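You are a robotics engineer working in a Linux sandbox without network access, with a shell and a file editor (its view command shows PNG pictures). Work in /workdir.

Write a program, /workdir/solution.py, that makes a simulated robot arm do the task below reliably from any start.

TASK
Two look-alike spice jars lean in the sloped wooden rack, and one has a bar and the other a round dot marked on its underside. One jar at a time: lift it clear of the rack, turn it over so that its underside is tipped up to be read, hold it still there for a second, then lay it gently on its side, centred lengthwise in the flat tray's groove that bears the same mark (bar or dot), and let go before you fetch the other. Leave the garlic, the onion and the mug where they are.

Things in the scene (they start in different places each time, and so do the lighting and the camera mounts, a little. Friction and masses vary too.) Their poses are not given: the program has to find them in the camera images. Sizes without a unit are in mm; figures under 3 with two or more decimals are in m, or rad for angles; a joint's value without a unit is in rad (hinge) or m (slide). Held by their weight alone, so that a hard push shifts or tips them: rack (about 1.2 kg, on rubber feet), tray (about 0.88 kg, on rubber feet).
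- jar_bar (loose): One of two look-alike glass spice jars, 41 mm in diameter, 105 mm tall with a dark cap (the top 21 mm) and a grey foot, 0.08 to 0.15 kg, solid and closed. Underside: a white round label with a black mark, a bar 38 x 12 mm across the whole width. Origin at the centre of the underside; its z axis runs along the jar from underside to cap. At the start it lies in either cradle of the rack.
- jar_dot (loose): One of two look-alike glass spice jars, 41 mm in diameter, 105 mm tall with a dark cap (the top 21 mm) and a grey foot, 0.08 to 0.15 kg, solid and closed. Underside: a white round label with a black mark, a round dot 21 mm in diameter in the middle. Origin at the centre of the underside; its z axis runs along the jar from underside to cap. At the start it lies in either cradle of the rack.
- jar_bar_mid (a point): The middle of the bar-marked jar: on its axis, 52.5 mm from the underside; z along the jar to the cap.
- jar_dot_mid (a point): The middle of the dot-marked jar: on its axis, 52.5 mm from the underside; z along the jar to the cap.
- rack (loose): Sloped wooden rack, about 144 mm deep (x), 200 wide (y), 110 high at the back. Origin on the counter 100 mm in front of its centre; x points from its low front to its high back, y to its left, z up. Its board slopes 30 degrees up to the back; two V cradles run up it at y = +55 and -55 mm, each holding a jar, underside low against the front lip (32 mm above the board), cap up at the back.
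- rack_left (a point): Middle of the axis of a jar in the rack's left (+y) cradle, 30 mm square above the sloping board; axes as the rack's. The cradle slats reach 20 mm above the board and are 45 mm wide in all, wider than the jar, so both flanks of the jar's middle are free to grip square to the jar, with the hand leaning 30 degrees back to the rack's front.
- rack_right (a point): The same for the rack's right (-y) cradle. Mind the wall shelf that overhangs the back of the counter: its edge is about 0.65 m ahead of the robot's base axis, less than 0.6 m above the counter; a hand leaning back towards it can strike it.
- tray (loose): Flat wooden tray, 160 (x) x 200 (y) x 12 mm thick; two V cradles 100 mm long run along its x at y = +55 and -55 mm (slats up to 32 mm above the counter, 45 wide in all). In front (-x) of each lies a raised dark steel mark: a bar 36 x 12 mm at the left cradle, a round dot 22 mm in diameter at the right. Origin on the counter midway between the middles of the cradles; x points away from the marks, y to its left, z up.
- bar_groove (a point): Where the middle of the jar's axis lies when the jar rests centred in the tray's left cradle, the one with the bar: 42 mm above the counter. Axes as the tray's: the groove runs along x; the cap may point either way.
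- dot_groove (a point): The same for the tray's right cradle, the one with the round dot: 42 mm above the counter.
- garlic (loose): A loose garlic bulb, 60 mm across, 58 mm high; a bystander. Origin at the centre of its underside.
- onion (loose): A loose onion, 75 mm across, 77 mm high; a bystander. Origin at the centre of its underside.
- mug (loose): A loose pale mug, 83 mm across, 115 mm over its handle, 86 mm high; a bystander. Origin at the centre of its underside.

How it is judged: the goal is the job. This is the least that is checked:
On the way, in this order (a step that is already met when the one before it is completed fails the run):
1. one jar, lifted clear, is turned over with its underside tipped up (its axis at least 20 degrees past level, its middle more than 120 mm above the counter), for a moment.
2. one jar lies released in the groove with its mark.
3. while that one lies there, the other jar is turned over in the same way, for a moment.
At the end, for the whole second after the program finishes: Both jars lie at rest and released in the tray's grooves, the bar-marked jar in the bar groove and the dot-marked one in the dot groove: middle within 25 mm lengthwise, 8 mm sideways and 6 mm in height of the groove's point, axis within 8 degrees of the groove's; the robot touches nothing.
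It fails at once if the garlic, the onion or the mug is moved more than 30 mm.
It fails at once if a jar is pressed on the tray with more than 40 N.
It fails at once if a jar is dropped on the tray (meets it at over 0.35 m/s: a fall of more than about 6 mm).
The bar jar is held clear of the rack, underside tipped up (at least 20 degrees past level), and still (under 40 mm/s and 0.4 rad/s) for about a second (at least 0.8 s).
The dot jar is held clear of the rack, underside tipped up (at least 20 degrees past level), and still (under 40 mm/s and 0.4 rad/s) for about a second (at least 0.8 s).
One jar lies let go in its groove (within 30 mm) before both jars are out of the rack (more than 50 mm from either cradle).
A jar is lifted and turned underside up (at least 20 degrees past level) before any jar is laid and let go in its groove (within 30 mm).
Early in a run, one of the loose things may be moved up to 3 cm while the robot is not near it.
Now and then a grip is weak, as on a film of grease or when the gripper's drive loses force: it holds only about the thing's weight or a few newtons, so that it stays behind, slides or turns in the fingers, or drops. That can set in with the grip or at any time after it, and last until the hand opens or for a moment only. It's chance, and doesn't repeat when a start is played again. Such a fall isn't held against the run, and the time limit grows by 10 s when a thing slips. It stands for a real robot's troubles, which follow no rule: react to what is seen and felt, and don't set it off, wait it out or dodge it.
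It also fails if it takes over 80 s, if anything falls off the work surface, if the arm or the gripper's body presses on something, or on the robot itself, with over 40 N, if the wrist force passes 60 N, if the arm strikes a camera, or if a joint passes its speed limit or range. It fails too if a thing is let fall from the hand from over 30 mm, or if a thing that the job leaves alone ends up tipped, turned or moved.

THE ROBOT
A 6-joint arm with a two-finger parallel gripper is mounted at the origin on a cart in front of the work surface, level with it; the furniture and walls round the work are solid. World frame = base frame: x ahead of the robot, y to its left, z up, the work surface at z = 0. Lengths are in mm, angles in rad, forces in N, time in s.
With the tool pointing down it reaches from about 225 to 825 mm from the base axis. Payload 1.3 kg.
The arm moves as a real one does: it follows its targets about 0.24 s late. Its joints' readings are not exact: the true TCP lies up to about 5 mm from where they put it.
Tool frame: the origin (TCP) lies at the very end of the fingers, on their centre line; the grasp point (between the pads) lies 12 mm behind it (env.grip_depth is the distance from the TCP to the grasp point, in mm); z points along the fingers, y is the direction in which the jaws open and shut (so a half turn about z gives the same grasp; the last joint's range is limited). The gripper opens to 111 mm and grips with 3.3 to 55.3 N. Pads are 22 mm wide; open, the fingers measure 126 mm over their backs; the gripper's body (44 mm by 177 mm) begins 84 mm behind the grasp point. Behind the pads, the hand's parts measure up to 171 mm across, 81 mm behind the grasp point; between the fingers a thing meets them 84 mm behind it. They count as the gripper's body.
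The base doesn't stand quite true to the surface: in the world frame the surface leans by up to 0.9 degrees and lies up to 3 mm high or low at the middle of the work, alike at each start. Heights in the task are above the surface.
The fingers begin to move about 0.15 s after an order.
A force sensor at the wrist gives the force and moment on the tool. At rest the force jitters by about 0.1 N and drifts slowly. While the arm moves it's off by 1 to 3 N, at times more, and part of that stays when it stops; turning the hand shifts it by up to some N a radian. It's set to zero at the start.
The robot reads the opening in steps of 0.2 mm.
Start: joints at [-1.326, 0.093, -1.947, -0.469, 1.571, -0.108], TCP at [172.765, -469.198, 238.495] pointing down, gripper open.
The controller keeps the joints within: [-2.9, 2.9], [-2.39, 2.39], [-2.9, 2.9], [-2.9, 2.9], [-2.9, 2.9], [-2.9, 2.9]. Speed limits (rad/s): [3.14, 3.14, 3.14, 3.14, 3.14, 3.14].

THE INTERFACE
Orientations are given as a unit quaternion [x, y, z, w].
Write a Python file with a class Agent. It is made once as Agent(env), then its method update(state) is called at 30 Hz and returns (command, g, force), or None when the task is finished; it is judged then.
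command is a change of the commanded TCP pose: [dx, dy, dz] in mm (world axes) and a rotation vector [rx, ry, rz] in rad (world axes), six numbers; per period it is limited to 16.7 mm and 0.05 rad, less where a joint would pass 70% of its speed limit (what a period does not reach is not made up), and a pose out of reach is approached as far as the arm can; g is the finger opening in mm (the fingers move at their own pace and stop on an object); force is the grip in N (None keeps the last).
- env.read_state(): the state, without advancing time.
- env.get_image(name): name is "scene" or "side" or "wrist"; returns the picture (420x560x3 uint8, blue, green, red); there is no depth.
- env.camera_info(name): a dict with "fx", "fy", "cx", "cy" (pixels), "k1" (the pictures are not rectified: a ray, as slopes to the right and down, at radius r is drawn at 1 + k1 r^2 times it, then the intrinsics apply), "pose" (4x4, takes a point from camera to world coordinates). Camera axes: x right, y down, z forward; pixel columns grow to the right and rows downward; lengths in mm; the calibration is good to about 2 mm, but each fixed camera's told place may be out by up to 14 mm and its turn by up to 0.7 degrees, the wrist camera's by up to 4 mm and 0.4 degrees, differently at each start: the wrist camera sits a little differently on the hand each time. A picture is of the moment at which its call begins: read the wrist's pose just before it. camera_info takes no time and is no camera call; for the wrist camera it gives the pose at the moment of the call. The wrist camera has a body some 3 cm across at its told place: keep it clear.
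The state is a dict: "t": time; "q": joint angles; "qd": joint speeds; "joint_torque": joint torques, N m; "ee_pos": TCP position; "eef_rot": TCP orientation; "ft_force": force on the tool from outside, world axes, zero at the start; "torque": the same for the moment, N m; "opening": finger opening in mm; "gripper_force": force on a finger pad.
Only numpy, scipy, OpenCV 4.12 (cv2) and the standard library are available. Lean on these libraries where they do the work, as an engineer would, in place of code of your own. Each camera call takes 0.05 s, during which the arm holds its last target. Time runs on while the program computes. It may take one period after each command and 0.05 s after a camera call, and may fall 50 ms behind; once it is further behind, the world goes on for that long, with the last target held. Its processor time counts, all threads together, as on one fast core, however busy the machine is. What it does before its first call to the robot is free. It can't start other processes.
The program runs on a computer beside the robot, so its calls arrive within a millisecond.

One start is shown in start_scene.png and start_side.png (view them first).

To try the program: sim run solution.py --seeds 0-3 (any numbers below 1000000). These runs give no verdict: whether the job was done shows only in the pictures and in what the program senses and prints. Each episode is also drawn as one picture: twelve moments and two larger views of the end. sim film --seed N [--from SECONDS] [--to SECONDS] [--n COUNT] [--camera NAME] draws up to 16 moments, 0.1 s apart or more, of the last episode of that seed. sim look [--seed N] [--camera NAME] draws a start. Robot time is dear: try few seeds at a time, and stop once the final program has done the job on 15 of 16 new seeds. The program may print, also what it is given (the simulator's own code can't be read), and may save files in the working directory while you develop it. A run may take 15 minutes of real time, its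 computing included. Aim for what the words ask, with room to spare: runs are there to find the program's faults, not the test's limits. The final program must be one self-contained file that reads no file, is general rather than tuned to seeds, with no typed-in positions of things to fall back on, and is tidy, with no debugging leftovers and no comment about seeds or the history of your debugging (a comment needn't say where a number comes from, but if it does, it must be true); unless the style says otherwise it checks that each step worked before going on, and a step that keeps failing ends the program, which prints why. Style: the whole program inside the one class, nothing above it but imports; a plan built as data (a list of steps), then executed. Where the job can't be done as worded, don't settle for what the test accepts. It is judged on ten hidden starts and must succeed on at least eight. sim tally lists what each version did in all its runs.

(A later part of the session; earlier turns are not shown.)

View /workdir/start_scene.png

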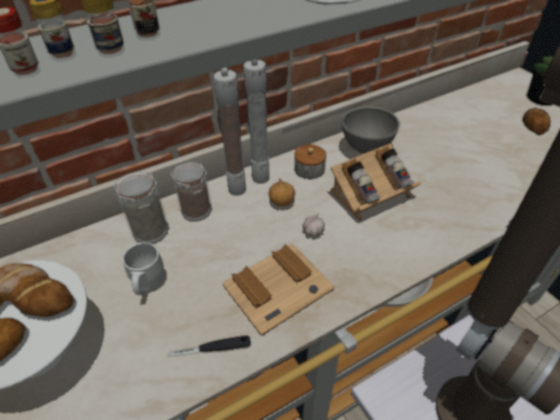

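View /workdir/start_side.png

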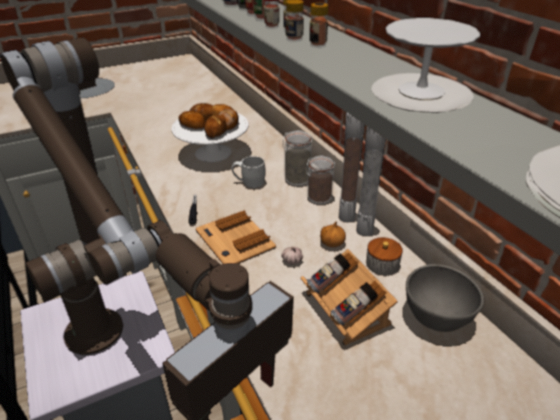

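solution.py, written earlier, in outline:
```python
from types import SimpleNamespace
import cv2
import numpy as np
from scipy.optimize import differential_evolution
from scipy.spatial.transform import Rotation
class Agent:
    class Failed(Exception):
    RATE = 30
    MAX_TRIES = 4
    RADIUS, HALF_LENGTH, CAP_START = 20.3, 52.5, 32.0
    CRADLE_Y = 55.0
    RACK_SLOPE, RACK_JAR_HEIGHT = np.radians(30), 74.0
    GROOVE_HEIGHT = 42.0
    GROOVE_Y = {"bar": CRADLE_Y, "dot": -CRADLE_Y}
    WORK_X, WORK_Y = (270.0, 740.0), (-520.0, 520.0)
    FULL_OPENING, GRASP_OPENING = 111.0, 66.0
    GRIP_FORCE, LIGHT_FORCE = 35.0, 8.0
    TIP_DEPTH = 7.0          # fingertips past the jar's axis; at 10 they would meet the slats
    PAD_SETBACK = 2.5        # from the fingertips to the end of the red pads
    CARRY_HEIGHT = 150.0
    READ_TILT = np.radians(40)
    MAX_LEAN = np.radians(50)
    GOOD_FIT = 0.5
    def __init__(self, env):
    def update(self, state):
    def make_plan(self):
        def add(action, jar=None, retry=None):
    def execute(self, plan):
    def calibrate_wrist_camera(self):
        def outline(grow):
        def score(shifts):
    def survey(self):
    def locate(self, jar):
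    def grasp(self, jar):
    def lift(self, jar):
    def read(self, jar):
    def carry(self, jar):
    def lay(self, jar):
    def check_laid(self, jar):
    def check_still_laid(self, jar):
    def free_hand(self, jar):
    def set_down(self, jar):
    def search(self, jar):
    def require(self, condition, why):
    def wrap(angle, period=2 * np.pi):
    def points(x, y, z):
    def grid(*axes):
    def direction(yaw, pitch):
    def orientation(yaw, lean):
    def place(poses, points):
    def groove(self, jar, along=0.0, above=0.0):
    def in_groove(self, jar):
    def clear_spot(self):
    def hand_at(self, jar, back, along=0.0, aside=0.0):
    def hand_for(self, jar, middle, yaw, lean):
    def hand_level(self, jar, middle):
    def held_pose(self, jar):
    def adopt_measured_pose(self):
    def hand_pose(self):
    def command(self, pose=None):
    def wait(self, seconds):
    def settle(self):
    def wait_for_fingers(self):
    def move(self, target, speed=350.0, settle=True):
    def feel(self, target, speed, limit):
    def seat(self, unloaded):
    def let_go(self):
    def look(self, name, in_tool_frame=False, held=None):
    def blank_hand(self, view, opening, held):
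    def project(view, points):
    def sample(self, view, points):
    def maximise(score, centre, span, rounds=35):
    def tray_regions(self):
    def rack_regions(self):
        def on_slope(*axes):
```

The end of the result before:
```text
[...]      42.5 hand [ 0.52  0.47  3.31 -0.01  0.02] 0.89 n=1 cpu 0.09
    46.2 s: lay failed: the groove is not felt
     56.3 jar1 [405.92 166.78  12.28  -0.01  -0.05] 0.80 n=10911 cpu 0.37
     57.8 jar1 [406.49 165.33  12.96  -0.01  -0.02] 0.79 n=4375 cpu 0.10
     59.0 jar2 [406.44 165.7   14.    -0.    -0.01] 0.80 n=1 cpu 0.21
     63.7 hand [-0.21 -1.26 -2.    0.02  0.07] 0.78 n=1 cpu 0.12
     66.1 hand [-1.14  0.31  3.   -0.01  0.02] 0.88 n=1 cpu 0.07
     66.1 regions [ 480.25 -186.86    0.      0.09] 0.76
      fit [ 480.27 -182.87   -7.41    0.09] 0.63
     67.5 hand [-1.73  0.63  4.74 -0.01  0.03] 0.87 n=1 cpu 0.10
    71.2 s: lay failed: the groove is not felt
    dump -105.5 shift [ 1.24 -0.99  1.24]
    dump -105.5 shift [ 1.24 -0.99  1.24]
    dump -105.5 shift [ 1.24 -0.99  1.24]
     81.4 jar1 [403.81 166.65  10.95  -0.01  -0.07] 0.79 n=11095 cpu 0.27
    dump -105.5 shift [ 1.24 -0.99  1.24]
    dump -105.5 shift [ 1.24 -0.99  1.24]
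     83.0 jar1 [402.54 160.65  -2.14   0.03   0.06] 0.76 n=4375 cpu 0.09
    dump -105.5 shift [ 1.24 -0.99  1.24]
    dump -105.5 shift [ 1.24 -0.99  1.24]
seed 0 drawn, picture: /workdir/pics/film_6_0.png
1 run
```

View /workdir/pics/film_6_0.png

```bash
cd /workdir; cat > show.py <<'E'
import sys,pickle,cv2,numpy as np
from solution import Agent
np.set_printoptions(precision=2,suppress=True,linewidth=170)
V,L,F=pickle.load(open('d/r%s.pkl'%sys.argv[1],'rb'))
t0,t1=float(sys.argv[2]),float(sys.argv[3])
A=Agent.__new__(Agent)
if len(sys.argv)>4:
    for st,p in L[::int(sys.argv[4])]:
        if t0<=st['t']<=t1: print('%.2f'%st['t'],st['ee_pos'],st['ee_pos']-p,st['ft_force'],'%.1f %.1f %.3f'%(st['opening'],st['gripper_force'],abs(st['qd']).max()))
else:
    I=[]
    for v in V:
        if t0<=v.t<=t1:
            im=v.image.copy()
            for w,r in F:
                if w is v:
                    for p in A.project(v,A.jar_outline(v,r[0][None],0))[0]: cv2.circle(im,tuple(np.int32(p+.5)),1,(0,255,0),-1)
            cv2.putText(im,'%.1f'%v.t,(5,20),0,.7,(0,255,255),2);I.append(im)
    I=I[:12]
    while len(I)%3: I.append(I[0]*0)
    cv2.imwrite('m.png',np.vstack([np.hstack(I[i:i+3]) for i in range(0,len(I),3)]))
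E
python3 show.py -105.5 0 21.5 3;python3 show.py -105.5 4 35
```

View /workdir/m.png

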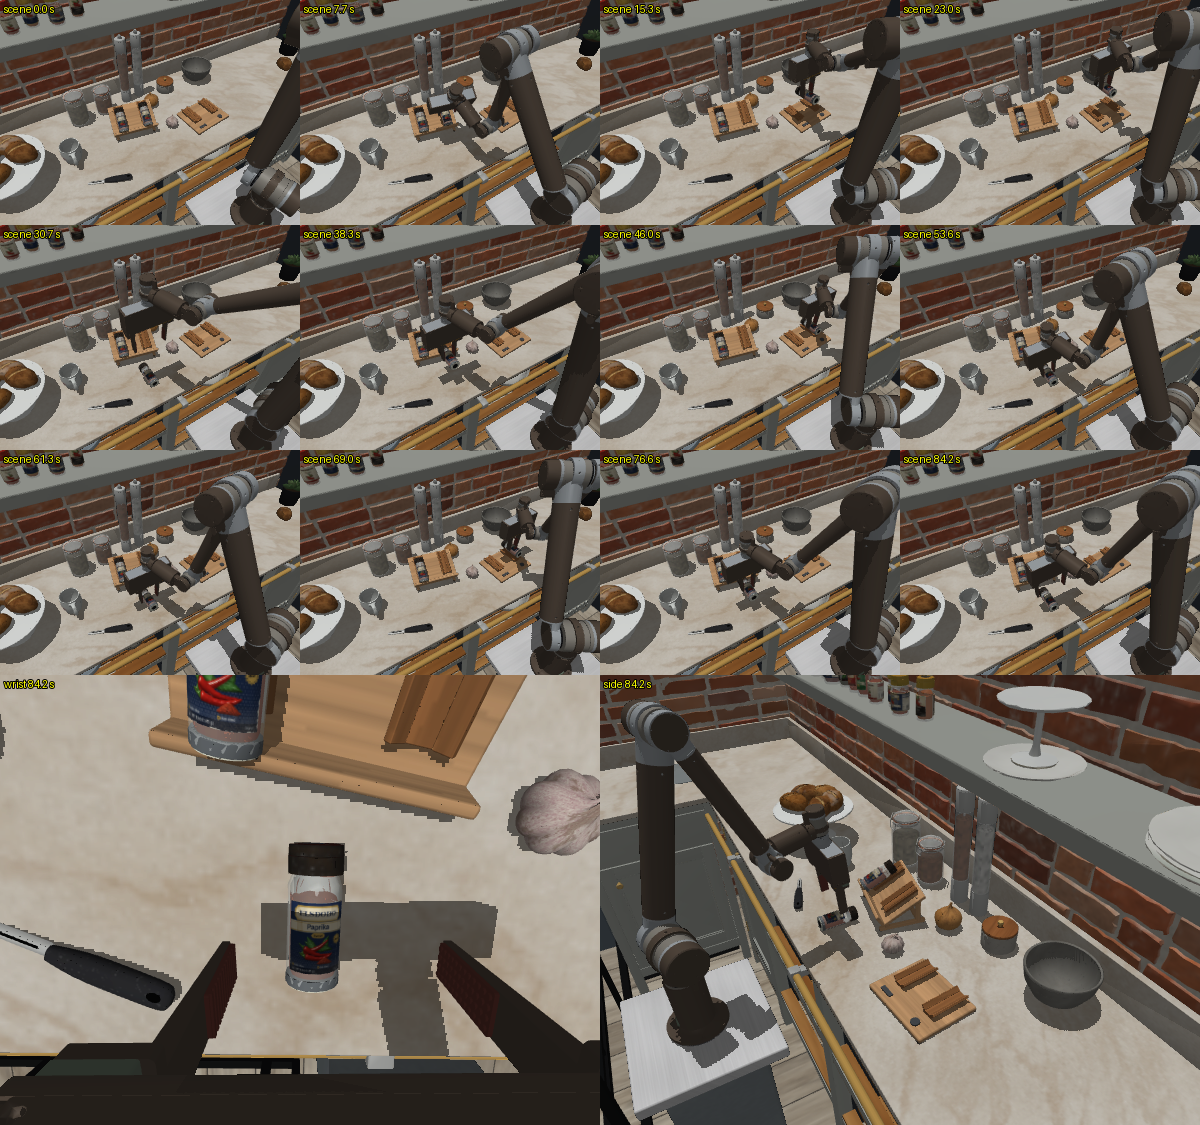

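```text
0.00 [ 173.49 -464.32  228.46] [0. 0. 0.] [0. 0. 0.] 111.1 0.0 0.065
0.10 [ 173.32 -463.25  226.79] [-0.36  0.89 -1.67] [-0.2   0.47 -2.42] 111.1 0.0 0.006
0.42 [ 173.48 -463.81  227.71] [-3.06 -2.38 -0.77] [-0.59  0.21 -1.31] 111.1 0.0 0.054
0.52 [ 173.04 -464.03  227.56] [-9.7  -8.47 -0.96] [-0.01  0.24 -2.02] 111.1 0.0 0.039
0.62 [ 173.84 -465.76  232.25] [-18.28 -19.07   3.66] [-0.31 -0.08 -0.41] 111.1 0.0 0.104
0.72 [ 174.44 -464.19  235.92] [-29.92 -29.09   7.25] [-1.77 -0.71 -0.78] 111.1 0.0 0.433
0.82 [ 186.41 -455.67  237.19] [-32.7  -34.52   8.42] [-1.26 -0.07 -0.37] 111.1 0.0 0.267
0.92 [ 196.36 -446.01  238.11] [-39.56 -40.76   9.22] [-0.64 -0.27 -1.53] 111.1 0.0 0.337
1.02 [ 208.91 -433.99  238.45] [-45.35 -46.1    9.44] [-0.12 -0.01 -1.02] 111.1 0.0 0.393
1.12 [ 224.61 -419.64  238.69] [-48.98 -50.04   9.55] [-1.58  0.62 -0.87] 111.1 0.0 0.446
1.22 [ 242.   -403.65  238.9 ] [-51.33 -52.72   9.62] [-0.21  0.39 -1.6 ] 111.1 0.0 0.480
1.32 [ 260.57 -386.48  239.08] [-52.3  -54.03   9.67] [-2.35  0.07 -1.49] 111.1 0.0 0.510
1.42 [ 279.79 -368.6   239.24] [-51.81 -53.88   9.71] [-1.91  0.08 -1.78] 111.1 0.0 0.529
1.52 [ 299.11 -350.53  239.38] [-49.87 -52.26   9.72] [-1.28  0.76 -1.08] 111.1 0.0 0.530
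1.62 [ 318.2  -332.56  239.49] [-46.26 -48.94   9.74] [-2.14  0.38 -0.34] 111.1 0.0 0.528
1.72 [ 336.9 -314.7  239.6] [-40.69 -43.5    9.75] [-1.38  0.8  -1.19] 111.1 0.0 0.517
1.82 [ 354.89 -296.87  240.67] [-33.06 -35.47  10.75] [-1.91  0.27 -1.81] 111.1 0.0 0.433
1.92 [ 369.15 -282.1   242.18] [-26.1  -27.6   12.21] [-1.68 -0.27 -0.73] 111.1 0.0 0.347
2.02 [ 378.68 -271.48  242.03] [-20.56 -20.76  12.04] [-2.52 -0.65 -0.75] 111.1 0.0 0.273
2.12 [ 387.03 -262.06  240.13] [-13.03 -12.36  10.18] [-2.63 -0.7  -0.5 ] 111.1 0.0 0.196
2.22 [ 392.28 -257.17  238.77] [ -8.7  -11.84   9.45] [-3.07 -0.96 -1.21] 111.1 0.0 0.111
2.32 [ 396.02 -255.06  239.33] [ -6.94 -19.24  11.41] [-2.53 -0.7  -0.57] 111.1 0.0 0.068
2.42 [ 399.65 -252.36  240.62] [ -6.33 -30.96  14.82] [-2.64 -1.07 -1.37] 111.1 0.0 0.133
2.52 [ 403.04 -246.98  239.69] [ -6.9  -44.53  16.68] [-2.31 -1.63 -0.83] 111.1 0.0 0.220
2.62 [ 403.04 -237.29  235.51] [-11.71 -57.84  15.88] [-3.11 -2.29 -1.32] 111.1 0.0 0.338
2.72 [ 407.8  -219.57  233.51] [-12.48 -66.57  17.78] [-2.11  0.2  -1.87] 111.1 0.0 0.427
2.82 [ 412.19 -199.94  230.56] [-14.2  -76.2   19.12] [-2.4  -1.42 -1.13] 111.1 0.0 0.546
2.92 [ 418.01 -175.74  227.13] [-14.93 -83.29  20.29] [-1.6  -1.03 -1.39] 111.1 0.0 0.662
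3.02 [ 424.57 -148.32  223.18] [-15.16 -88.42  21.12] [-2.96 -2.71 -0.09] 111.1 0.0 0.770
3.12 [ 431.06 -118.77  219.74] [-15.56 -91.83  22.53] [-1.92 -1.06 -2.18] 111.1 0.0 0.868
3.22 [438.67 -87.69 217.68] [-14.76 -93.3   25.26] [-2.6  -2.01 -0.43] 111.1 0.0 0.932
3.32 [445.66 -55.49 213.06] [-14.31 -92.39  25.24] [-1.47 -2.41 -1.49] 111.1 0.0 0.966
3.42 [452.73 -23.26 208.46] [-13.36 -89.41  24.93] [-3.19 -1.11 -0.96] 111.1 0.0 0.960
3.52 [459.47   8.5  203.94] [-12.15 -84.11  24.3 ] [-1.66 -0.37 -2.34] 111.1 0.0 0.908
3.62 [465.77  41.33 199.54] [-10.66 -74.29  23.28] [-2.39 -0.63 -2.57] 111.1 0.0 0.863
3.72 [469.61  70.81 194.26] [-10.78 -63.76  20.79] [-2.32 -0.87 -1.67] 111.1 0.0 0.783
3.82 [471.41  98.03 188.08] [-11.99 -50.95  16.74] [-1.3   0.76 -2.1 ] 111.1 0.0 0.624
3.92 [475.41 118.28 185.15] [ -9.98 -40.21  15.2 ] [-1.72 -0.31 -2.62] 111.1 0.0 0.530
4.02 [478.41 135.31 182.6 ] [ -7.9  -27.56  13.29] [-2.31  0.23 -1.53] 111.1 0.0 0.390
4.12 [480.58 147.71 180.77] [ -5.78 -15.46  11.51] [-1.62 -0.99 -1.82] 111.1 0.0 0.255
4.22 [482.67 154.08 180.  ] [-3.69 -9.08 10.73] [-1.47 -0.7  -1.45] 111.1 0.0 0.135
4.32 [484.03 156.89 179.63] [-2.33 -6.28 10.36] [-1.86 -0.43 -2.06] 111.1 0.0 0.069
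4.42 [484.81 157.88 179.44] [-1.56 -5.28 10.18] [-2.12 -0.49 -2.01] 111.1 0.0 0.033
4.52 [485.24 158.15 179.35] [-1.13 -5.01 10.09] [-2.05 -0.8  -2.06] 111.1 0.0 0.021
4.72 [485.57 158.21 179.29] [-1.35 -2.93 11.13] [-2.03 -0.72 -1.83] 111.1 0.0 0.007
4.82 [485.67 158.2  179.27] [-3.95  6.84 16.46] [-2.04 -0.82 -1.92] 111.1 0.0 0.026
4.92 [486.59 157.67 178.83] [-7.09 21.05 24.07] [-2.    0.01 -1.5 ] 111.1 0.0 0.123
5.02 [490.39 151.64 176.8 ] [-7.36 29.77 30.1 ] [-1.52 -0.38 -1.41] 111.1 0.0 0.257
5.12 [493.41 139.92 170.06] [-7.03 27.83 28.71] [-2.66 -0.52 -2.16] 111.1 0.0 0.302
5.22 [496.82 126.84 162.83] [-4.17 16.78 22.58] [-1.1  -1.4  -1.58] 111.1 0.0 0.289
5.32 [499.34 114.94 156.69] [-1.66  4.88 16.44] [-1.63 -0.78 -2.91] 111.1 0.0 0.254
5.42 [501.13 104.33 153.54] [ 0.13 -5.74 13.29] [-1.56 -1.7  -2.64] 111.1 0.0 0.204
5.52 [500.77 105.33 151.67] [-0.23 -4.73 11.42] [-2.19 -1.84 -1.52] 111.1 0.0 0.195
5.62 [500.62 105.3  151.07] [-0.38 -4.76 10.82] [-2.06 -0.98 -1.45] 111.1 0.0 0.039
5.72 [500.46 105.4  150.73] [-0.53 -4.67 10.48] [-1.74 -0.84 -2.  ] 111.1 0.0 0.021
5.82 [500.38 105.41 150.55] [-0.62 -4.65 10.3 ] [-1.62 -0.57 -1.77] 111.1 0.0 0.018
6.05 [500.28 105.42 150.35] [-1.81 -4.45 12.04] [-1.87 -0.72 -1.75] 111.1 0.0 0.004
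6.15 [500.35 105.44 150.25] [-6.77 -3.5  20.92] [-1.67 -0.63 -1.73] 111.1 0.0 0.032
6.25 [500.68 105.48 147.5 ] [-13.18  -2.22  30.17] [-2.29 -0.76 -1.22] 103.4 0.0 0.164
6.35 [502.13 106.12 139.66] [-16.77  -0.65  31.31] [-2.33 -0.74 -1.32] 88.7 0.0 0.312
6.45 [507.03 106.74 130.99] [-12.96   0.16  24.58] [-2.05  0.14 -1.91] 72.9 0.0 0.350
6.55 [511.65 104.52 122.74] [-8.33 -2.05 16.33] [-2.4  -1.15 -2.3 ] 66.9 0.0 0.244
6.65 [515.24 103.24 118.85] [-4.75 -3.34 12.44] [-1.53 -0.77 -2.11] 66.1 0.0 0.116
6.75 [517.26 102.59 117.34] [-2.73 -3.98 10.93] [-1.72 -0.46 -1.6 ] 66.1 0.0 0.052
6.85 [518.31 102.14 116.83] [-1.68 -4.44 10.42] [-1.67 -0.6  -1.67] 66.1 0.0 0.022
6.95 [518.82 101.86 116.65] [-2.55 -4.43 12.77] [-2.13 -0.39 -1.54] 66.1 0.0 0.009
7.05 [519.31 101.75 116.46] [-4.14 -4.13 16.37] [-2.03 -0.77 -1.42] 66.1 0.0 0.041
7.15 [520.34 101.5  114.65] [-5.18 -3.97 18.36] [-2.01 -0.38 -1.37] 66.1 0.0 0.093
7.25 [521.91 101.16 111.74] [-5.69 -3.9  19.24] [-1.99 -0.53 -2.25] 66.1 0.0 0.124
7.35 [523.77 100.77 108.31] [-5.91 -3.87 19.6 ] [-1.51 -0.53 -1.33] 66.1 0.0 0.135
7.45 [525.77 100.37 104.67] [-5.99 -3.86 19.75] [-1.78 -0.5  -1.75] 66.1 0.0 0.140
7.55 [527.81  99.98 100.95] [-6.02 -3.84 19.83] [-1.61 -0.34 -1.63] 66.1 0.0 0.137
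7.65 [529.88  99.58  97.2 ] [-6.03 -3.82 19.88] [-2.03 -0.81 -1.74] 66.1 0.0 0.140
7.75 [531.96  99.18  93.44] [-6.03 -3.81 19.91] [-2.15 -0.45 -1.76] 66.1 0.0 0.139
7.85 [534.03  98.78  89.66] [-6.03 -3.79 19.92] [-1.65 -0.62 -1.59] 66.1 0.0 0.142
7.95 [536.11  98.37  85.88] [-3.95 -4.2  16.14] [-1.99 -0.47 -1.6 ] 66.1 0.0 0.137
8.05 [537.7   97.97  82.61] [-2.36 -4.61 12.88] [-1.7  -0.2  -2.16] 66.1 0.0 0.085
8.15 [538.63  97.81  81.05] [-1.43 -4.77 11.31] [-1.95 -0.49 -1.69] 66.1 0.0 0.041
8.25 [539.06  97.76  80.37] [-1.   -4.82 10.63] [-1.88 -0.84 -1.42] 66.1 0.0 0.018
8.35 [539.24  97.74  80.08] [-0.82 -4.83 10.35] [-2.12 -0.84 -1.23] 66.1 0.0 0.008
8.45 [539.31  97.74  79.95] [-0.75 -4.84 10.21] [-1.93 -0.51 -1.31] 62.6 0.0 0.004
8.55 [539.37  98.16  79.9 ] [-0.69 -4.42 10.17] [-1.54 -0.75 -1.89] 48.7 0.7 0.368
8.65 [539.75 101.56  80.66] [-0.31 -1.01 10.93] [-4.67  2.12  1.63] 39.8 35.0 0.243
8.75 [539.74 101.54  80.68] [-0.15 -1.06 10.59] [-4.22  3.19  0.79] 39.8 35.0 0.030
8.85 [539.74 101.55  80.68] [ 2.29 -1.55  5.46] [-3.59  3.67  0.16] 39.8 35.0 0.087
8.95 [539.74 101.56  80.66] [ 7.01 -2.48 -4.5 ] [-3.3   4.11  0.47] 39.8 35.0 0.098
9.05 [538.63  99.96  81.99] [ 11.65  -5.22 -15.25] [-2.22  2.7  -1.19] 39.8 35.0 0.188
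9.15 [534.24  94.    87.55] [ 12.48 -12.23 -20.69] [-1.69 -1.56 -3.46] 39.8 35.0 0.327
9.25 [530.43  91.89  97.88] [ 11.98 -15.   -17.31] [-1.72 -0.48 -2.84] 39.8 35.0 0.386
9.35 [526.32  90.74 108.24] [  8.54 -16.27  -8.92] [-1.31 -0.9  -3.17] 39.8 35.0 0.354
9.45 [522.73  91.82 116.37] [  4.95 -15.19  -7.84] [-1.82 -0.75 -2.63] 39.8 35.0 0.249
9.55 [519.99  94.68 122.27] [  2.21 -12.34 -10.57] [-1.84 -0.59 -3.48] 39.8 35.0 0.224
9.65 [518.54  97.37 129.55] [ 0.76 -9.65 -5.45] [-1.37 -1.32 -2.79] 39.8 35.0 0.265
9.75 [517.16  99.48 136.58] [-0.61 -7.54  1.58] [-2.   -1.04 -2.8 ] 39.8 35.0 0.196
9.85 [515.99 101.25 140.48] [-1.79 -5.77  5.48] [-1.68 -0.56 -2.46] 39.8 35.0 0.107
9.95 [515.25 102.63 142.14] [-2.53 -4.39  7.14] [-1.92 -0.62 -2.79] 39.8 35.0 0.050
10.05 [514.87 103.4  142.79] [-2.91 -3.61  7.79] [-2.08 -0.61 -3.21] 39.8 35.0 0.022
10.15 [515.41 103.63 143.6 ] [-2.37 -3.38  8.6 ] [-1.68 -0.38 -3.15] 39.8 35.0 0.020
10.35 [516.24 103.89 144.54] [-0.64 -3.64  9.38] [-1.76 -0.9  -3.15] 39.8 35.0 0.006
10.45 [516.25 103.96 144.61] [ 2.   -5.08  8.95] [-1.86 -0.54 -3.29] 39.8 35.0 0.086
10.55 [515.53 104.02 144.6 ] [ 5.6  -7.49  8.13] [-1.69 -0.64 -3.  ] 39.8 35.0 0.300
10.65 [513.72 104.75 144.85] [  9.63 -10.11   7.28] [-1.49 -0.99 -2.68] 39.8 35.0 0.590
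10.75 [510.5  106.54 145.25] [ 13.58 -12.44   6.33] [-2.26 -1.15 -2.61] 39.8 35.0 0.899
10.85 [505.96 109.3  145.85] [ 17.31 -14.42   5.37] [-2.31 -1.1  -3.33] 39.8 35.0 1.183
10.95 [500.12 112.89 146.6 ] [ 20.58 -16.05   4.42] [-1.35 -1.1  -2.85] 39.8 35.0 1.417
11.05 [493.08 117.16 147.51] [ 23.16 -17.31   3.52] [-1.14 -0.45 -2.45] 39.8 35.0 1.576
11.15 [484.96 121.94 148.6 ] [ 24.89 -18.18   2.76] [-2.67 -0.55 -2.91] 39.8 35.0 1.659
11.25 [475.99 127.07 149.91] [ 25.66 -18.64   2.24] [-2.16 -0.3  -1.86] 39.8 35.0 1.668
11.35 [466.43 132.38 151.46] [ 25.41 -18.67   2.04] [-2.68 -0.74 -1.68] 39.8 35.0 1.624
11.45 [456.38 137.33 153.69] [ 23.93 -18.64   2.65] [-2.29 -0.93 -3.3 ] 39.8 35.0 1.540
11.55 [448.08 140.47 159.02] [ 23.21 -19.84   6.56] [-2.06 -0.89 -1.2 ] 39.8 35.0 1.394
11.65 [438.58 145.68 161.33] [ 20.01 -18.26   7.69] [-1.92 -0.57 -0.53] 39.8 35.0 1.240
11.75 [430.21 150.04 163.16] [ 16.48 -16.67   8.61] [-1.94 -1.57 -0.99] 39.8 35.0 1.054
11.85 [423.03 153.91 164.77] [ 12.52 -14.65   9.62] [-2.52 -1.12 -0.64] 39.8 35.0 0.859
11.95 [417.28 156.89 166.09] [  8.24 -12.51  10.66] [-1.17 -1.02 -1.42] 39.8 35.0 0.649
12.05 [413.11 159.04 167.12] [  4.18 -10.42  11.67] [-2.26 -0.44 -1.42] 39.8 35.0 0.434
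12.15 [410.54 160.48 167.83] [ 1.6  -8.98 12.38] [-1.67 -0.96 -0.86] 39.8 35.0 0.245
12.25 [409.2  162.43 167.66] [ 0.27 -7.02 12.21] [-2.08 -0.11 -0.64] 39.8 35.0 0.122
12.35 [408.51 163.37 166.85] [-0.42 -6.09 11.4 ] [-1.91 -0.41 -0.78] 39.8 35.0 0.058
12.45 [408.27 163.99 166.24] [-0.66 -5.47 10.79] [-2.35 -0.64 -0.53] 39.8 35.0 0.025
12.55 [408.16 164.39 165.84] [-0.78 -5.07 10.39] [-1.93 -0.51 -0.48] 39.8 35.0 0.016
12.85 [408.24 164.43 165.47] [-0.69 -5.03 10.02] [-2.02 -0.53 -0.61] 39.8 35.0 0.004
12.95 [408.26 164.42 165.46] [-0.68 -5.03 10.01] [-2.06 -0.53 -0.73] 39.8 35.0 0.003
13.05 [408.26 164.44 165.46] [-0.68 -5.02 10.01] [-1.89 -0.59 -0.61] 39.8 35.0 0.002
13.15 [408.25 164.46 165.47] [-0.68 -5.   10.02] [-1.67 -0.62 -0.63] 39.8 35.0 0.002
13.25 [408.25 164.47 165.47] [-0.68 -4.99 10.02] [-1.87 -0.58 -0.48] 39.8 35.0 0.005
13.35 [408.25 164.48 165.47] [-0.69 -4.98 10.02] [-1.86 -0.59 -0.47] 39.8 35.0 0.002
13.45 [408.25 164.48 165.47] [-0.69 -4.97 10.02] [-2.05 -0.52 -0.51] 39.8 35.0 0.002
13.55 [408.24 164.49 165.47] [-0.69 -4.97 10.02] [-1.9  -0.6  -0.63] 39.8 35.0 0.005
13.65 [408.24 164.49 165.47] [-0.69 -4.97 10.02] [-1.9  -0.33 -0.63] 39.8 35.0 0.001
13.75 [408.25 164.49 165.47] [-0.69 -4.96 10.02] [-2.17 -0.58 -0.55] 39.8 35.0 0.003
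13.90 [408.24 164.49 165.47] [-0.84 -1.99 10.06] [-1.97 -0.63 -0.5 ] 39.8 35.0 0.005
14.00 [408.25 164.48 165.48] [-1.3   6.81 10.16] [-1.81 -0.38 -0.51] 39.8 35.0 0.026
14.10 [408.91 163.08 165.3 ] [-1.39 19.81 10.14] [-3.1   0.4  -0.03] 39.8 35.0 0.094
14.20 [410.95 155.81 164.2 ] [-0.37 32.08  9.25] [-2.01 -0.16 -0.85] 39.8 35.0 0.178
14.30 [410.71 144.17 163.74] [-1.87 44.53  9.06] [-2.08  0.32 -0.72] 39.8 35.0 0.269
14.40 [411.46 127.5  164.16] [-2.58 55.77  9.78] [-1.67 -1.13 -1.03] 39.8 35.0 0.363
14.50 [412.75 106.44 164.17] [-2.91 65.59 10.12] [-1.99  0.56 -0.3 ] 39.8 35.0 0.466
14.60 [414.39  81.34 163.98] [-2.99 73.4  10.3 ] [-2.28  0.21 -0.79] 39.8 35.0 0.575
14.70 [416.26  52.88 163.68] [-2.9  78.88 10.36] [-2.24 -0.39 -1.51] 39.8 35.0 0.685
14.80 [418.27  22.26 163.3 ] [-2.66 82.2  10.35] [-2.64 -0.75 -0.42] 39.8 35.0 0.798
14.90 [420.61  -7.89 162.81] [-2.05 84.96 10.22] [-3.35 -0.75 -1.87] 39.8 35.0 0.891
15.00 [422.62 -41.45 162.32] [-1.64 82.27 10.07] [-3.04 -1.62 -2.01] 39.8 35.0 0.955
15.10 [424.51 -74.11 161.87] [-1.22 77.52  9.93] [-2.91  0.15 -0.74] 39.8 35.0 0.973
15.20 [ 425.99 -105.87  161.53] [-1.   69.86  9.85] [-2.38 -1.61 -1.99] 39.8 35.0 0.942
15.30 [ 426.99 -135.72  163.07] [-1.02 59.54 11.61] [-3.18 -1.25 -2.43] 39.8 35.0 0.863
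15.40 [ 427.98 -163.66  165.33] [-0.79 46.01 14.02] [-2.38 -1.49 -0.95] 39.8 35.0 0.749
15.50 [ 426.22 -189.44  165.4 ] [-3.   29.05 14.19] [-2.49 -2.3  -1.43] 39.8 35.0 0.620
15.60 [ 426.6  -206.36  165.49] [-2.79 15.1  14.31] [-2.34 -1.82 -1.71] 39.8 35.0 0.443
15.70 [ 426.48 -218.74  165.46] [-2.9   2.71 14.28] [-2.85 -1.59 -1.77] 39.8 35.0 0.269
15.80 [ 427.03 -224.82  164.88] [-2.35 -3.36 13.7 ] [-2.82 -1.26 -2.13] 39.8 35.0 0.125
15.90 [ 427.45 -226.44  163.42] [-1.93 -4.99 12.24] [-2.72 -1.17 -2.27] 39.8 35.0 0.057
16.00 [ 428.03 -226.6   162.47] [-1.35 -5.14 11.29] [-2.64 -1.   -1.91] 39.8 35.0 0.024
16.10 [ 428.27 -226.62  161.84] [-1.49 -5.07 11.15] [-2.42 -1.   -1.89] 39.8 35.0 0.011
16.38 [ 428.49 -226.66  161.25] [-6.79 -3.73 17.76] [-3.11 -1.3  -2.15] 39.8 35.0 0.012
16.48 [ 429.34 -227.12  160.  ] [-16.9   -1.46  30.81] [-2.86 -0.8  -1.53] 39.8 35.0 0.106
16.57 [ 431.95 -227.72  153.22] [-28.31   1.44  42.32] [-3.33 -1.37 -1.45] 39.8 35.0 0.296
16.68 [ 438.39 -228.48  140.73] [-35.88   4.17  48.1 ] [-3.5  -0.52 -1.45] 39.8 35.0 0.471
16.77 [ 449.92 -231.41  126.52] [-35.31   3.97  48.2 ] [-3.24 -0.97 -1.41] 39.8 35.0 0.576
16.88 [ 461.96 -234.48  110.24] [-28.79   2.27  39.11] [-2.17 -1.36 -1.87] 39.8 35.0 0.570
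16.98 [ 472.56 -236.99   95.6 ] [-18.57  -0.14  24.97] [-2.75 -1.2  -2.36] 39.8 35.0 0.441
17.07 [ 479.56 -238.55   85.55] [-11.57  -1.7   14.92] [-2.18 -1.23 -2.23] 39.8 35.0 0.248
17.18 [ 484.42 -240.06   81.75] [-6.71 -3.21 11.12] [-2.63 -0.98 -2.19] 39.8 35.0 0.106
17.27 [ 487.57 -241.08   81.05] [-3.56 -4.23 10.41] [-2.38 -1.21 -2.2 ] 39.8 35.0 0.048
17.38 [ 489.01 -241.41   80.77] [-2.12 -4.56 10.14] [-2.59 -1.39 -2.35] 39.8 35.0 0.020
17.52 [ 489.96 -241.58   80.74] [-1.17 -4.73 10.99] [-2.93 -1.24 -2.26] 39.8 35.0 0.006
17.62 [ 490.24 -241.64   80.69] [-0.9  -4.79 15.26] [-2.88 -1.35 -2.45] 39.8 35.0 0.013
17.73 [ 490.62 -241.81   79.88] [-0.53 -4.96 21.13] [-3.31 -0.96 -2.26] 39.8 35.0 0.054
17.82 [ 491.45 -242.32   77.41] [ 0.28 -5.48 25.7 ] [-2.47 -1.08 -1.78] 39.8 35.0 0.116
17.93 [ 492.65 -243.09   73.25] [ 1.47 -6.25 26.83] [-2.62 -0.71 -1.81] 39.8 35.0 0.156
18.02 [ 493.2  -243.5    67.81] [ 2.02 -6.66 23.35] [-2.6  -1.26 -1.75] 39.8 35.0 0.150
18.12 [ 491.87 -242.61   61.29] [ 0.69 -5.77 16.83] [-2.81 -0.95 -2.56] 39.8 35.0 0.116
18.23 [ 491.32 -242.27   57.72] [ 0.14 -5.43 13.26] [-2.96 -1.72 -2.28] 39.8 35.0 0.067
18.32 [ 491.04 -242.08   56.06] [-0.14 -5.24 11.6 ] [-2.5  -1.38 -1.97] 39.8 35.0 0.034
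18.43 [ 490.87 -241.97   55.32] [-0.32 -5.13 11.13] [-2.73 -1.22 -1.76] 39.8 35.0 0.011
18.52 [ 490.74 -241.89   54.96] [-0.44 -5.05 11.56] [-2.64 -1.37 -1.69] 39.8 35.0 0.008
18.62 [ 490.68 -241.85   54.55] [-0.51 -5.01 11.94] [-2.74 -1.08 -2.35] 39.8 35.0 0.016
18.73 [ 490.58 -241.79   53.88] [-0.6  -4.95 12.06] [-2.82 -1.03 -2.03] 39.8 35.0 0.018
18.82 [ 490.53 -241.75   53.12] [-0.66 -4.92 12.1 ] [-2.65 -1.01 -2.08] 39.8 35.0 0.018
18.93 [ 490.5  -241.74   52.34] [-0.68 -4.9  12.1 ] [-2.5  -1.29 -2.  ] 39.8 35.0 0.022
19.02 [ 490.48 -241.72   51.54] [-0.7  -4.89 12.09] [-2.53 -1.44 -2.22] 39.8 35.0 0.024
19.12 [ 490.48 -241.72   50.75] [-0.71 -4.88 12.09] [-2.53 -1.44 -1.84] 39.8 35.0 0.023
19.23 [ 490.47 -241.72   49.96] [-0.71 -4.88 12.09] [-2.56 -1.02 -1.72] 39.8 35.0 0.020
19.32 [ 490.47 -241.72   49.16] [-0.71 -4.88 12.09] [-2.65 -0.98 -2.29] 39.8 35.0 0.022
19.43 [ 490.47 -241.72   48.37] [-0.71 -4.88 12.09] [-2.66 -1.   -2.18] 39.8 35.0 0.018
19.52 [ 490.47 -241.72   47.58] [-0.71 -4.88 12.09] [-2.42 -1.33 -2.06] 39.8 35.0 0.021
19.62 [ 490.47 -241.72   46.79] [-0.71 -4.88 12.09] [-2.37 -0.75 -2.04] 39.8 35.0 0.022
19.73 [ 490.47 -241.71   46.  ] [-0.71 -4.88 12.09] [-2.68 -0.96 -1.77] 39.8 35.0 0.025
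19.82 [ 490.47 -241.72   45.21] [-0.71 -4.88 12.1 ] [-2.81 -1.1  -2.  ] 39.8 35.0 0.026
19.93 [ 490.47 -241.72   44.42] [-0.72 -4.88 12.1 ] [-2.57 -1.14 -1.81] 39.8 35.0 0.021
20.02 [ 490.47 -241.72   43.62] [-0.72 -4.88 12.09] [-2.71 -0.95 -1.82] 39.8 35.0 0.026
20.12 [ 490.47 -241.71   42.83] [-0.72 -4.88 12.09] [-2.76 -1.   -1.83] 39.8 35.0 0.022
20.23 [ 490.47 -241.72   42.04] [-0.71 -4.88 12.1 ] [-2.86 -0.95 -2.03] 39.8 35.0 0.026
20.32 [ 490.47 -241.71   41.25] [-0.71 -4.87 12.1 ] [-2.43 -1.01 -2.06] 39.8 35.0 0.023
20.43 [ 490.47 -241.71   40.46] [-0.72 -4.88 12.09] [-2.55 -1.33 -2.29] 39.8 35.0 0.026
20.52 [ 490.47 -241.71   39.67] [-0.72 -4.88 12.1 ] [-2.39 -1.3  -1.94] 39.8 35.0 0.020
20.62 [ 490.47 -241.71   38.87] [-0.72 -4.87 12.09] [-2.43 -0.97 -2.24] 39.8 35.0 0.022
20.73 [ 490.69 -241.57   38.24] [-0.49 -4.73 12.25] [-2.76 -0.8  -2.04] 39.8 35.0 0.171
20.82 [ 491.09 -240.7    37.46] [-0.09 -3.86 12.  ] [-3.16 -1.04 -1.  ] 39.8 35.0 0.033
20.93 [ 491.82 -239.15   36.6 ] [ 0.64 -2.31 11.14] [-3.12 -0.86 -1.87] 39.8 35.0 0.076
21.02 [ 492.19 -238.53   36.22] [ 1.01 -1.69 10.76] [-3.29 -1.02 -0.82] 39.8 35.0 0.237
21.12 [ 492.4  -238.41   36.1 ] [ 1.22 -1.57 10.64] [-2.95 -0.97 -0.37] 39.8 35.0 0.099
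21.23 [ 492.47 -238.76   36.12] [ 1.29 -1.92 10.66] [-2.06 -1.05 -0.06] 39.8 35.0 0.071
21.32 [ 492.49 -239.08   36.14] [ 1.31 -2.24 10.69] [-2.41 -0.78  0.06] 39.8 35.0 0.037
21.43 [ 492.52 -239.26   36.15] [ 1.34 -2.42 10.69] [-2.35 -0.26  0.61] 39.8 35.0 0.032
```

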